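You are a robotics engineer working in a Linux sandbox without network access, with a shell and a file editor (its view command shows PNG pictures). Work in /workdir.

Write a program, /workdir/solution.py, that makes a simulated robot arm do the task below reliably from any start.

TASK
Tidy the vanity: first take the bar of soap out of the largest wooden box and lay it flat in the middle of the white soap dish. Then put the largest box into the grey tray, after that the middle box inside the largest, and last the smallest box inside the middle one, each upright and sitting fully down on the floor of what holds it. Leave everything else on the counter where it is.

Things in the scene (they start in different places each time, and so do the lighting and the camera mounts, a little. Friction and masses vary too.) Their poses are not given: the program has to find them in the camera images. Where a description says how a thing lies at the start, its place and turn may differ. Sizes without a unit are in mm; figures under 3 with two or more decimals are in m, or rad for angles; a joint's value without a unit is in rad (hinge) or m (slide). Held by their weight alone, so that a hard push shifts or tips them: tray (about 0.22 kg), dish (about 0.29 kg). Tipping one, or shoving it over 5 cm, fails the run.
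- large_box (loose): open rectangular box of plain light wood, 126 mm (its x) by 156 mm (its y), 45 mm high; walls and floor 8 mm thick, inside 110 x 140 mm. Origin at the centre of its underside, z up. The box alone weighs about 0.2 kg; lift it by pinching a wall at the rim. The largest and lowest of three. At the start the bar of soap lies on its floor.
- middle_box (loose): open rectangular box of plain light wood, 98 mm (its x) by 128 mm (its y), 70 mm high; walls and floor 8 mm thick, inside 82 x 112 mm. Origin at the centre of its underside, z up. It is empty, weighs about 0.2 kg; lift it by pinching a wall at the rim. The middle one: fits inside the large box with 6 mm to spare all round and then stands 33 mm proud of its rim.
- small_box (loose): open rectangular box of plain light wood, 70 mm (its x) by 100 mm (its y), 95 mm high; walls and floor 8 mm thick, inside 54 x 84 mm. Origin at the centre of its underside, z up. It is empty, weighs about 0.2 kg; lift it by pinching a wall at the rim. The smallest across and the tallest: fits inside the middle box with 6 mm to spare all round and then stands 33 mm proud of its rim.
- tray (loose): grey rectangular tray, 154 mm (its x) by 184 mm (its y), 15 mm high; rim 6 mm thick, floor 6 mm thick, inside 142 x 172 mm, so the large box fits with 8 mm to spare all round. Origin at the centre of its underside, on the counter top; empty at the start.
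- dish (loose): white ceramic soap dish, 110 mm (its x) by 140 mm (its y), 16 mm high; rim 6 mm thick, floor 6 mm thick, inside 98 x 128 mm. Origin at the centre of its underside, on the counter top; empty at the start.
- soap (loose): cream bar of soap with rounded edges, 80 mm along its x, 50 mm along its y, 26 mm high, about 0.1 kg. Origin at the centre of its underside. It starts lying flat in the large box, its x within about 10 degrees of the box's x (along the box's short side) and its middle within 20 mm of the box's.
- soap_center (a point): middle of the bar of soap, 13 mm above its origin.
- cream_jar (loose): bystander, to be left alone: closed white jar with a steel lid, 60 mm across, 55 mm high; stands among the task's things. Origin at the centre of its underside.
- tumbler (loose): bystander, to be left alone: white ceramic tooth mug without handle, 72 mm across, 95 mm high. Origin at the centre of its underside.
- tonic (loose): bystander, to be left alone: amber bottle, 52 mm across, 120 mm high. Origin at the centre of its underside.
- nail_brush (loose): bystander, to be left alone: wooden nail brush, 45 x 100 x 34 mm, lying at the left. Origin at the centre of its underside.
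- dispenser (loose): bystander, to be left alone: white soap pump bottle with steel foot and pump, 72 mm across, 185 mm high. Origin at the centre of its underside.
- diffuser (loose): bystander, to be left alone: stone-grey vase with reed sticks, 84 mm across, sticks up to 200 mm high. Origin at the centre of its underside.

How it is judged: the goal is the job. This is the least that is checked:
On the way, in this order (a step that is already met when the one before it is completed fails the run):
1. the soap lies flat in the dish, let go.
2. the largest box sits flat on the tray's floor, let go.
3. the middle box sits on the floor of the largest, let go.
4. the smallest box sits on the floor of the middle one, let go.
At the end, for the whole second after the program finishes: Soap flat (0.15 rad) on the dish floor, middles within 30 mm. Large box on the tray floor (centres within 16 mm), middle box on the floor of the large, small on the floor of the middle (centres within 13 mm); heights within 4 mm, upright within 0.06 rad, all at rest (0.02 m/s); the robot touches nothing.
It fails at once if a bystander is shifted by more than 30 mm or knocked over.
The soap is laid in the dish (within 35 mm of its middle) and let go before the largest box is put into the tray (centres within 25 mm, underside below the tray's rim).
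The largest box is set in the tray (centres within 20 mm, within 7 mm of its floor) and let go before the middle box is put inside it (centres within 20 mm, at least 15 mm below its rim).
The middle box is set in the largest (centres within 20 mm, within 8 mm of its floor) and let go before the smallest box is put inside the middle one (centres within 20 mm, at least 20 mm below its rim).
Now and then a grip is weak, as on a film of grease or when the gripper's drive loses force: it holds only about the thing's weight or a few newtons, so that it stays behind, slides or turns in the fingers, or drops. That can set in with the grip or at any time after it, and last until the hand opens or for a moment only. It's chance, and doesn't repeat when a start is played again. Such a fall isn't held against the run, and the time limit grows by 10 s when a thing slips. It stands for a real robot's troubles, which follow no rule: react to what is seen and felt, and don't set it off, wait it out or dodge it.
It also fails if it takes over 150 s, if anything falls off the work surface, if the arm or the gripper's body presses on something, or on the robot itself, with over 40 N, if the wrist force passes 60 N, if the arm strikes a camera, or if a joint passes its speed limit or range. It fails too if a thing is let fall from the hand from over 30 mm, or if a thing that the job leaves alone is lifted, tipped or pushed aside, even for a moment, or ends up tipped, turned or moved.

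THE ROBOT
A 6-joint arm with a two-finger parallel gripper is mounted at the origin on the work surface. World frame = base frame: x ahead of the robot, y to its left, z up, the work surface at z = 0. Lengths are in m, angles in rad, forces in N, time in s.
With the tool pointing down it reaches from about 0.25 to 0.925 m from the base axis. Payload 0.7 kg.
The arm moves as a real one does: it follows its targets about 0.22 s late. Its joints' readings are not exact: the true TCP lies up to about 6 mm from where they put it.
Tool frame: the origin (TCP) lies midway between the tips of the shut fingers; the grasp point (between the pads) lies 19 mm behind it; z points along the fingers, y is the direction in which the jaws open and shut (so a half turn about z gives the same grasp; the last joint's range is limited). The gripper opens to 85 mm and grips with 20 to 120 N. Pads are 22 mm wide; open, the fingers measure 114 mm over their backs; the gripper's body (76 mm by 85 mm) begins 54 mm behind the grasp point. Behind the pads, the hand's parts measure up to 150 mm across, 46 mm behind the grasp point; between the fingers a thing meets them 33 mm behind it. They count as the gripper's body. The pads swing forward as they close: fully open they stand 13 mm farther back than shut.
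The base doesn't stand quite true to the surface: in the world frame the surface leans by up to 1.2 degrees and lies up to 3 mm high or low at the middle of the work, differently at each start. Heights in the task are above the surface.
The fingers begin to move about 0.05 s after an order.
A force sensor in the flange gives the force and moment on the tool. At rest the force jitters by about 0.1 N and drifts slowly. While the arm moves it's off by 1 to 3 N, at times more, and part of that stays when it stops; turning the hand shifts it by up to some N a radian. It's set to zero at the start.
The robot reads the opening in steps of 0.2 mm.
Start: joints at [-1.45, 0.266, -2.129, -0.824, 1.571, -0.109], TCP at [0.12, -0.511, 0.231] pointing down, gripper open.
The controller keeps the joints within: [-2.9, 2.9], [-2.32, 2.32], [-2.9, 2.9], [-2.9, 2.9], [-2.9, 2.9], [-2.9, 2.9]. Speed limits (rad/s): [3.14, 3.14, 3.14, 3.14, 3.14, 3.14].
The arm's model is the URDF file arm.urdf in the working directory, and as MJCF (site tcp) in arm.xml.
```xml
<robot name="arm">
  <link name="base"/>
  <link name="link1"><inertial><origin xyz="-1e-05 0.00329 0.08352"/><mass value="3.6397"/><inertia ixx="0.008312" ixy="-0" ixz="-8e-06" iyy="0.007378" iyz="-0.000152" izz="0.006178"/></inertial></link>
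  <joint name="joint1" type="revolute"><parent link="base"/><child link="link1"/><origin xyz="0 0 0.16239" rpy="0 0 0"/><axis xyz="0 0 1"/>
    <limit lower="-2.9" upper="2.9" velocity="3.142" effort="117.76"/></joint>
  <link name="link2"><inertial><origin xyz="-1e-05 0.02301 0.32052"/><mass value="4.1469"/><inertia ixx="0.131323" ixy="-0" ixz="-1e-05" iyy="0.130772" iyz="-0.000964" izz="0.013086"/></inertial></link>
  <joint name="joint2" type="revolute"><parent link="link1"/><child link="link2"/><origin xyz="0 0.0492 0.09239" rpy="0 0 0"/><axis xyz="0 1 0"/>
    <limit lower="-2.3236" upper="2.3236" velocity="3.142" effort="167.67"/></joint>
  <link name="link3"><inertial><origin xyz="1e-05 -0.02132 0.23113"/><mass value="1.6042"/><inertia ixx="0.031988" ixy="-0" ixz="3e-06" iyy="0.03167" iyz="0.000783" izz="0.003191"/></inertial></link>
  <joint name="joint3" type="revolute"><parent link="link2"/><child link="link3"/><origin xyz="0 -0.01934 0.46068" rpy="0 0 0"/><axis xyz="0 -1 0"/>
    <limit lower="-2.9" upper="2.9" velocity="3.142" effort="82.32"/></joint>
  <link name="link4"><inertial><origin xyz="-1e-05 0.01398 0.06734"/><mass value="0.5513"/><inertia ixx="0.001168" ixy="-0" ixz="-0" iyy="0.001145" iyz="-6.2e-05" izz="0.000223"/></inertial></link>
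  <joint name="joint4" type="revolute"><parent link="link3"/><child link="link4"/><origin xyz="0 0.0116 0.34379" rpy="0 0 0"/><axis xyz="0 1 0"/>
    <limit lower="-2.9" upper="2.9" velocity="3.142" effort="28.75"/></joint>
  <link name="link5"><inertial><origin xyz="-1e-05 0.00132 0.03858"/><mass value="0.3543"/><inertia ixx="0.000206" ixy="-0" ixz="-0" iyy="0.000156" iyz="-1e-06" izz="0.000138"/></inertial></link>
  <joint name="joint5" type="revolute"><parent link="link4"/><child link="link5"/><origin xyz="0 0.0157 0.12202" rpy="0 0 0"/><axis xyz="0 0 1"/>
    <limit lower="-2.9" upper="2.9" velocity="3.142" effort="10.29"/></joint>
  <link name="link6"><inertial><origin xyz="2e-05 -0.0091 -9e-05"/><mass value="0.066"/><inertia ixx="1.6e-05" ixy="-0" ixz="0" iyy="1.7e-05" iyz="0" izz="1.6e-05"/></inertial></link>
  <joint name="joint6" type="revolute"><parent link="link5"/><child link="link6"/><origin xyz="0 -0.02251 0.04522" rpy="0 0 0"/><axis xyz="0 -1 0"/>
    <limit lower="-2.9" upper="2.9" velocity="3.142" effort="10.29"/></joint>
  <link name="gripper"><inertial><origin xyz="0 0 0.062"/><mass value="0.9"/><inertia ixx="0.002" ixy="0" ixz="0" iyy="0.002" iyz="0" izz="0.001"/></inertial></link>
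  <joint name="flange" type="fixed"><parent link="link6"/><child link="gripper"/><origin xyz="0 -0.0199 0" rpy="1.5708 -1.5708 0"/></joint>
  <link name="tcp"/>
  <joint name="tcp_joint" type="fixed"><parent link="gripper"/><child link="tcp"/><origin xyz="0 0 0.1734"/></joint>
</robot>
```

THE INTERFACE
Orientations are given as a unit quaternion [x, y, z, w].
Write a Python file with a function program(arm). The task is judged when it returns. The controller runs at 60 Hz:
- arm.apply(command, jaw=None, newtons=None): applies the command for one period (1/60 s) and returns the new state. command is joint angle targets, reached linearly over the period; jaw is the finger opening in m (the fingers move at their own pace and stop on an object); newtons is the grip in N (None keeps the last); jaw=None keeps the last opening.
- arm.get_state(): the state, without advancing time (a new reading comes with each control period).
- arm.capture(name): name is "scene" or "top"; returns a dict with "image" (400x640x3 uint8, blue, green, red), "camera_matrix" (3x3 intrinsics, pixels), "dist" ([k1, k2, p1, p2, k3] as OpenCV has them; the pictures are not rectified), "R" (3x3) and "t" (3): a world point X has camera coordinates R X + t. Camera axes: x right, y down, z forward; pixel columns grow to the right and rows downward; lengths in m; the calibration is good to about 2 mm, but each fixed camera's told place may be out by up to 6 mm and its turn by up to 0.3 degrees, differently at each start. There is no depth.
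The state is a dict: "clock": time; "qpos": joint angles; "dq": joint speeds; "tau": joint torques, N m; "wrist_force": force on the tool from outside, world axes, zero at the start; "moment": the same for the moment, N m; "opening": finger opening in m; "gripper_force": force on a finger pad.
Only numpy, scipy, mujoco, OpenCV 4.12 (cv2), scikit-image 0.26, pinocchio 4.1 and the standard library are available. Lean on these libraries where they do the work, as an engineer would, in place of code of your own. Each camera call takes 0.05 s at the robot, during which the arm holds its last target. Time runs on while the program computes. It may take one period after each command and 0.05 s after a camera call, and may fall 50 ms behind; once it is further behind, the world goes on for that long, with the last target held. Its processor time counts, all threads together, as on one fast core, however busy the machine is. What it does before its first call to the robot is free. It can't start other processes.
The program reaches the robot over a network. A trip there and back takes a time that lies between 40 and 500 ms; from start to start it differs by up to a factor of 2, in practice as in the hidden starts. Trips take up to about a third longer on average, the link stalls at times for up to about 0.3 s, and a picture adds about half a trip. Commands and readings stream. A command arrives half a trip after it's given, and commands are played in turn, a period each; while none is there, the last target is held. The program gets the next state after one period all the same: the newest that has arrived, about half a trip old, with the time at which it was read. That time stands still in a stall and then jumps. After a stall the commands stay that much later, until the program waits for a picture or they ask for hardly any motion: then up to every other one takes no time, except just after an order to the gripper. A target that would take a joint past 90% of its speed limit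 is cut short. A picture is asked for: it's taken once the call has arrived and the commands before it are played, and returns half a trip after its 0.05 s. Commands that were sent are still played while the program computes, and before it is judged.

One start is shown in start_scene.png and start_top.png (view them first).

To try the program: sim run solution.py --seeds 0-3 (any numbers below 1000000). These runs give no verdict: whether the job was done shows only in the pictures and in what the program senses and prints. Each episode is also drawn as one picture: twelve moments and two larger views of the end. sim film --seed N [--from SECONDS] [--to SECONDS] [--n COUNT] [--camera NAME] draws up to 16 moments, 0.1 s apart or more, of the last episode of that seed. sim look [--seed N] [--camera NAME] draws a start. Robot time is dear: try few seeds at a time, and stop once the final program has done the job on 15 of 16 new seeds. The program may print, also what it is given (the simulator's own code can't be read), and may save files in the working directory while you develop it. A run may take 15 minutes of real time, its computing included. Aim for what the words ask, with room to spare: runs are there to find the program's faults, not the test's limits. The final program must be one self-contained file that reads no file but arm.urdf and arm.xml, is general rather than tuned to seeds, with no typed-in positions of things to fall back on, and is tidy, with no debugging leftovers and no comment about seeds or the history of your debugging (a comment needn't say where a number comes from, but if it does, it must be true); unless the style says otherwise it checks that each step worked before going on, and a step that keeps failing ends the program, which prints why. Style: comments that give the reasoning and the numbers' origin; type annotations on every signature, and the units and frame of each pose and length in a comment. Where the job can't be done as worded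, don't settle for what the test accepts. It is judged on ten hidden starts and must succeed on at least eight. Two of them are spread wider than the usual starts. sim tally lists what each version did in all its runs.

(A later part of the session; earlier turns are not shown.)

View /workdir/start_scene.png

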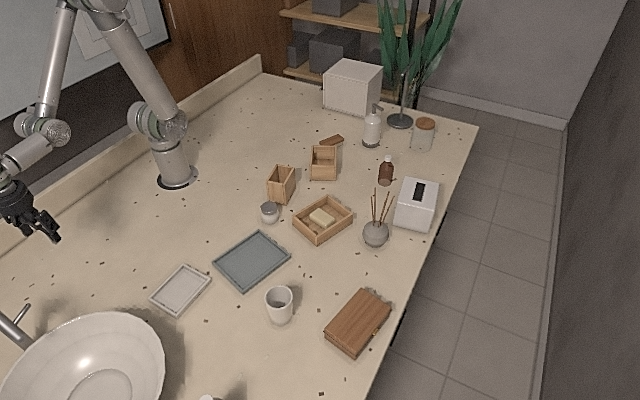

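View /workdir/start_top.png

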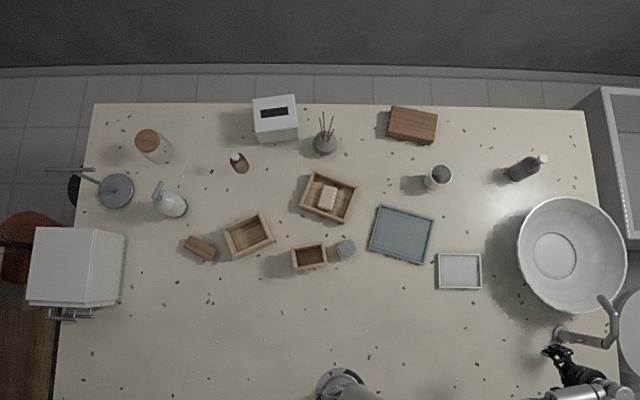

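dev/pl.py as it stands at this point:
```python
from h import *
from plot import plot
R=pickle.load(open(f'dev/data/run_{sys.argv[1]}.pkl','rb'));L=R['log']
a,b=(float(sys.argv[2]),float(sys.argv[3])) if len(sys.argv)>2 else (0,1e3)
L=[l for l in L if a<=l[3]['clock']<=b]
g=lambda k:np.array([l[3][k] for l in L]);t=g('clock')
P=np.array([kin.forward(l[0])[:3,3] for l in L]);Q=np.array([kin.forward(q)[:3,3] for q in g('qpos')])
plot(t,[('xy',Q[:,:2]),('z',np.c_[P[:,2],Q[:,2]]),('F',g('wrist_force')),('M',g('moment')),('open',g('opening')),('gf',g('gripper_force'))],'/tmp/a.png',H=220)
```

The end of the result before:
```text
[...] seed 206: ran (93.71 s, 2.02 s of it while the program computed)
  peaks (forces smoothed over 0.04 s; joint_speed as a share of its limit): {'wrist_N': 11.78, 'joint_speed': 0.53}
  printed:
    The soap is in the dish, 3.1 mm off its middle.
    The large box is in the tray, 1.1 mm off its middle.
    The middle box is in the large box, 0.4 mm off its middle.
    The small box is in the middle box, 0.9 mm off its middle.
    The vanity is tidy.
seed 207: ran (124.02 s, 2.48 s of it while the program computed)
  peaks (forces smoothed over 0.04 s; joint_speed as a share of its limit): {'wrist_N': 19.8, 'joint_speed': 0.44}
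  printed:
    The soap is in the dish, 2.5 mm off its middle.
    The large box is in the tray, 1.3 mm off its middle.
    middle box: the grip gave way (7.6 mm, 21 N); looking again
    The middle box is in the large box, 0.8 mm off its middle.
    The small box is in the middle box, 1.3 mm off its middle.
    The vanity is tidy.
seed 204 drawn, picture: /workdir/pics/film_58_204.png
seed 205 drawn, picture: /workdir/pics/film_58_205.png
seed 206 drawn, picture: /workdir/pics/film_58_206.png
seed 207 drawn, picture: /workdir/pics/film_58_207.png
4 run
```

```bash
cd /workdir; sim run solution.py --seeds 208-211 2>&1 | cut -c1-200; cat > dev/ends.py <<'E'
import sys,glob,cv2,numpy as np
rows=[]
for s in sys.argv[1:]:
    im=cv2.imread(sorted(glob.glob(f'pics/film_*_{s}.png'))[-1])
    a=cv2.resize(im[:225,:300],(600,450),interpolation=cv2.INTER_CUBIC);cv2.putText(a,s,(250,30),0,1,(0,255,255),2)
    rows.append(np.hstack([a,im[675:,600:],im[675:,:600]]))
cv2.imwrite('/tmp/a.png',np.vstack(rows))
E
python dev/ends.py 204 205 206 207; cp /tmp/a.png /tmp/b.png; python dev/ends.py 208 209 210 211
```

View /tmp/b.png

View /tmp/a.png

```text
seed 208: ran (108.12 s, 3.58 s of it while the program computed)
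  peaks (forces smoothed over 0.04 s; joint_speed as a share of its limit): {'wrist_N': 17.31, 'joint_speed': 0.3}
  printed:
    The soap is in the dish, 4.8 mm off its middle.
    The large box is in the tray, 0.7 mm off its middle.
    middle box: the grip gave way (7.6 mm, 22 N); looking again
    The middle box is in the large box, 1.1 mm off its middle.
    The small box is in the middle box, 0.8 mm off its middle.
    The vanity is tidy.
seed 209: ran (92.94 s, 2.23 s of it while the program computed)
  peaks (forces smoothed over 0.04 s; joint_speed as a share of its limit): {'wrist_N': 16.83, 'joint_speed': 0.37}
  printed:
    The soap is in the dish, 3.4 mm off its middle.
    The large box is in the tray, 0.7 mm off its middle.
    The middle box is in the large box, 0.9 mm off its middle.
    The small box is in the middle box, 1.3 mm off its middle.
    The vanity is tidy.
seed 210: ran (108.4 s, 2.76 s of it while the program computed)
  peaks (forces smoothed over 0.04 s; joint_speed as a share of its limit): {'wrist_N': 14.13, 'joint_speed': 0.49}
  printed:
    soap: the grip gave way (49.8 mm, 15 N); looking again
    The soap is in the dish, 4.2 mm off its middle.
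    The large box is in the tray, 0.9 mm off its middle.
    The middle box is in the large box, 0.7 mm off its middle.
    The small box is in the middle box, 0.6 mm off its middle.
    The vanity is tidy.
seed 211: ran (99.15 s, 2.38 s of it while the program computed)
  peaks (forces smoothed over 0.04 s; joint_speed as a share of its limit): {'wrist_N': 23.34, 'joint_speed': 0.31}
  printed:
    The soap is in the dish, 3.0 mm off its middle.
    The large box is in the tray, 1.1 mm off its middle.
    The middle box is in the large box, 1.0 mm off its middle.
    The small box is in the middle box, 1.6 mm off its middle.
    The vanity is tidy.
seed 208 drawn, picture: /workdir/pics/film_62_208.png
seed 209 drawn, picture: /workdir/pics/film_62_209.png
seed 210 drawn, picture: /workdir/pics/film_62_210.png
seed 211 drawn, picture: /workdir/pics/film_62_211.png
4 run
```

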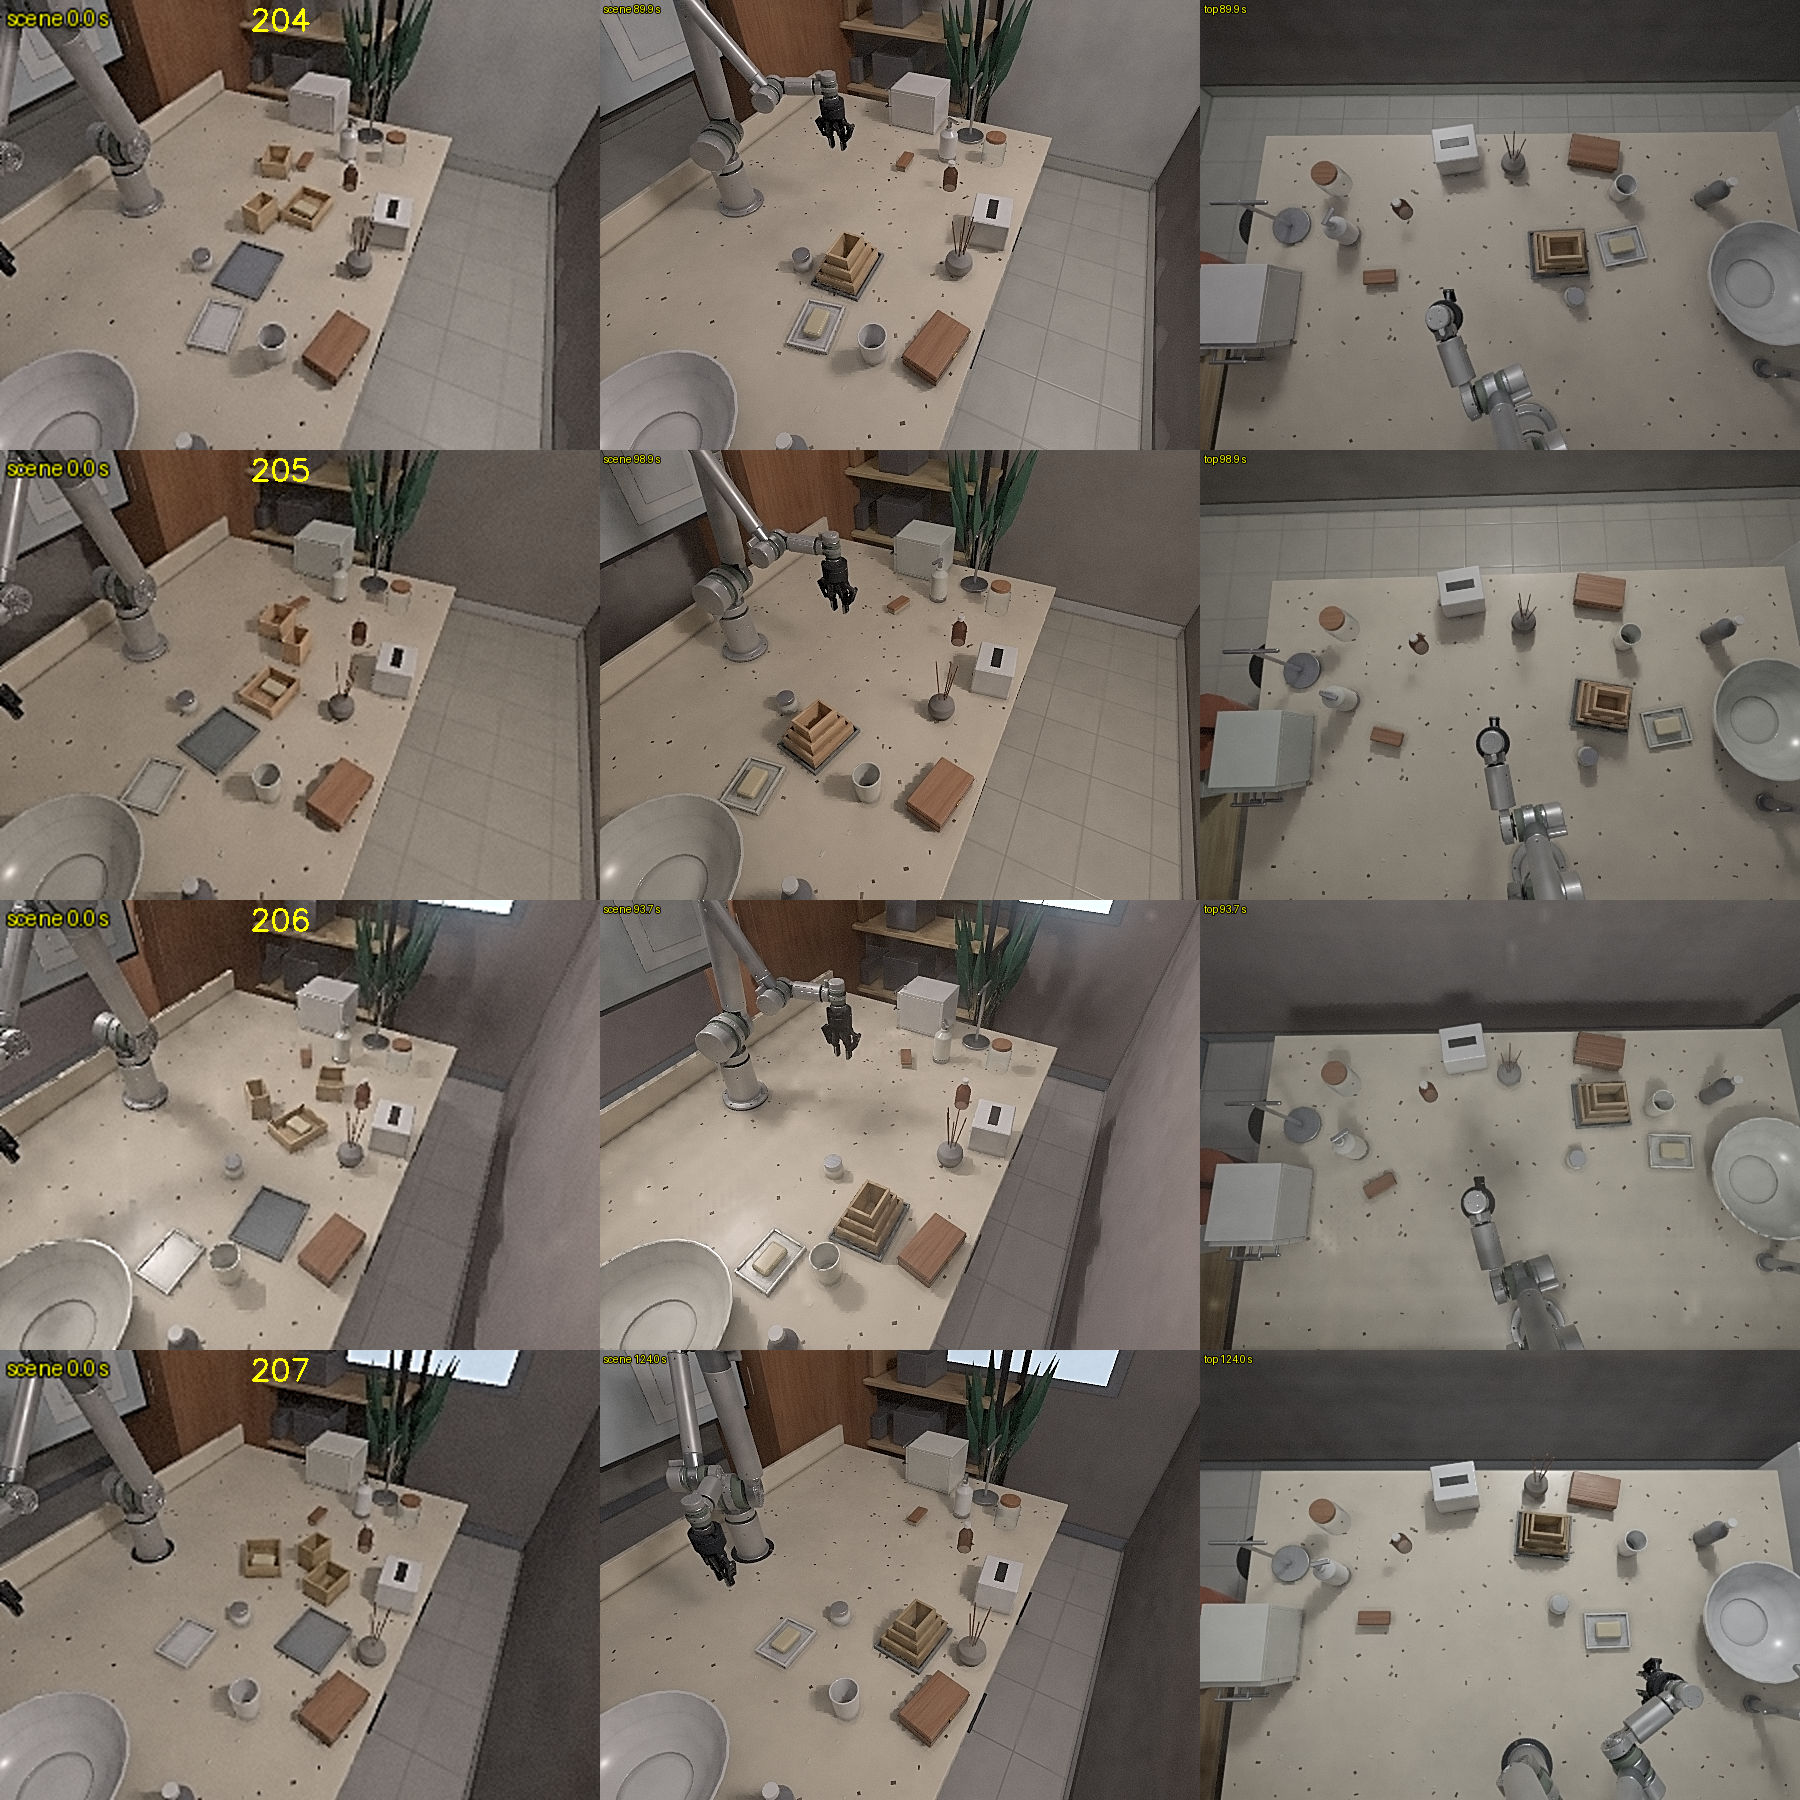

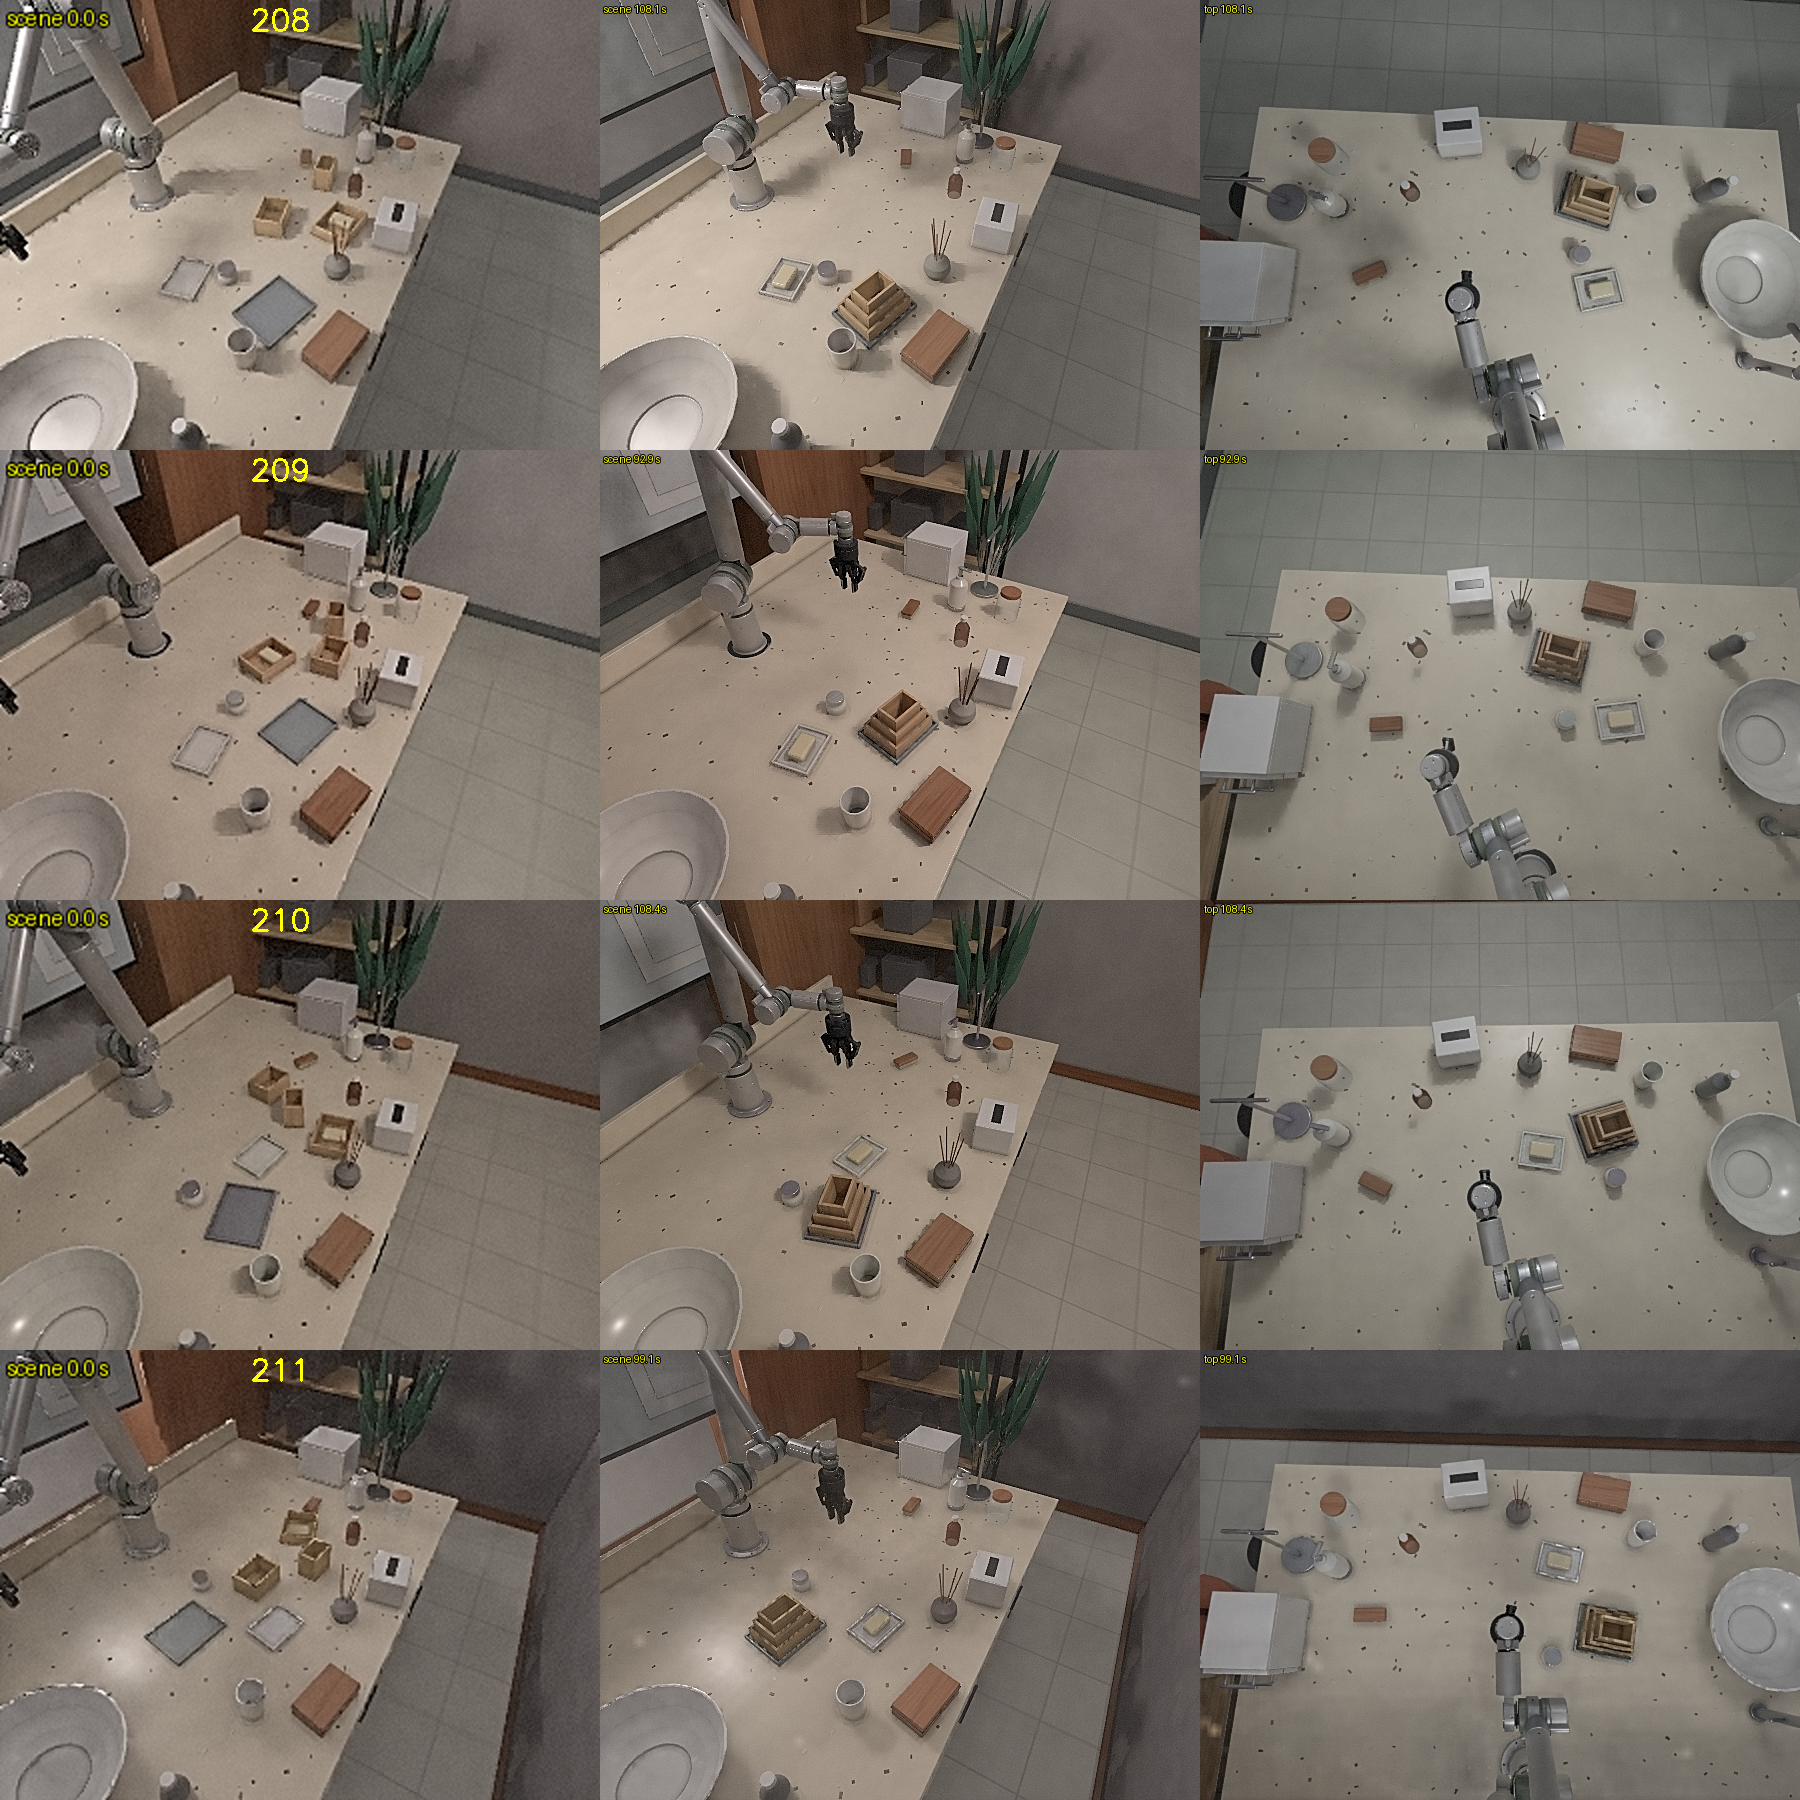

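```bash
cd /workdir; sim run solution.py --seeds 212-215 2>&1 | cut -c1-200; python dev/ends.py 212 213 214 215
```

View /tmp/a.png

```text
seed 212: ran (124.95 s, 2.48 s of it while the program computed)
  peaks (forces smoothed over 0.04 s; joint_speed as a share of its limit): {'wrist_N': 15.07, 'joint_speed': 0.52}
  printed:
    The soap is in the dish, 2.7 mm off its middle.
    The large box is in the tray, 1.2 mm off its middle.
    The middle box is in the large box, 1.3 mm off its middle.
    small box: the grip gave way (7.6 mm, 21 N); looking again
    The small box is in the middle box, 0.8 mm off its middle.
    The vanity is tidy.
seed 213: ran (114.45 s, 2.19 s of it while the program computed)
  peaks (forces smoothed over 0.04 s; joint_speed as a share of its limit): {'wrist_N': 18.72, 'joint_speed': 0.31}
  printed:
    The soap is in the dish, 4.3 mm off its middle.
    The large box is in the tray, 0.8 mm off its middle.
    The middle box is in the large box, 1.1 mm off its middle.
    small box: the grip gave way (7.6 mm, 21 N); looking again
    The small box is in the middle box, 1.2 mm off its middle.
    The vanity is tidy.
seed 214: ran (91.27 s, 2.02 s of it while the program computed)
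  peaks (forces smoothed over 0.04 s; joint_speed as a share of its limit): {'wrist_N': 11.46, 'joint_speed': 0.47}
  printed:
    The soap is in the dish, 1.9 mm off its middle.
    The large box is in the tray, 0.9 mm off its middle.
    The middle box is in the large box, 0.5 mm off its middle.
    The small box is in the middle box, 1.1 mm off its middle.
    The vanity is tidy.
seed 215: ran (97.72 s, 2.02 s of it while the program computed)
  peaks (forces smoothed over 0.04 s; joint_speed as a share of its limit): {'wrist_N': 14.09, 'joint_speed': 0.46}
  printed:
    The soap is in the dish, 1.4 mm off its middle.
    The large box is in the tray, 1.4 mm off its middle.
    The middle box is in the large box, 1.0 mm off its middle.
    The small box is in the middle box, 0.9 mm off its middle.
    The vanity is tidy.
seed 212 drawn, picture: /workdir/pics/film_66_212.png
seed 213 drawn, picture: /workdir/pics/film_66_213.png
seed 214 drawn, picture: /workdir/pics/film_66_214.png
seed 215 drawn, picture: /workdir/pics/film_66_215.png
4 run
```

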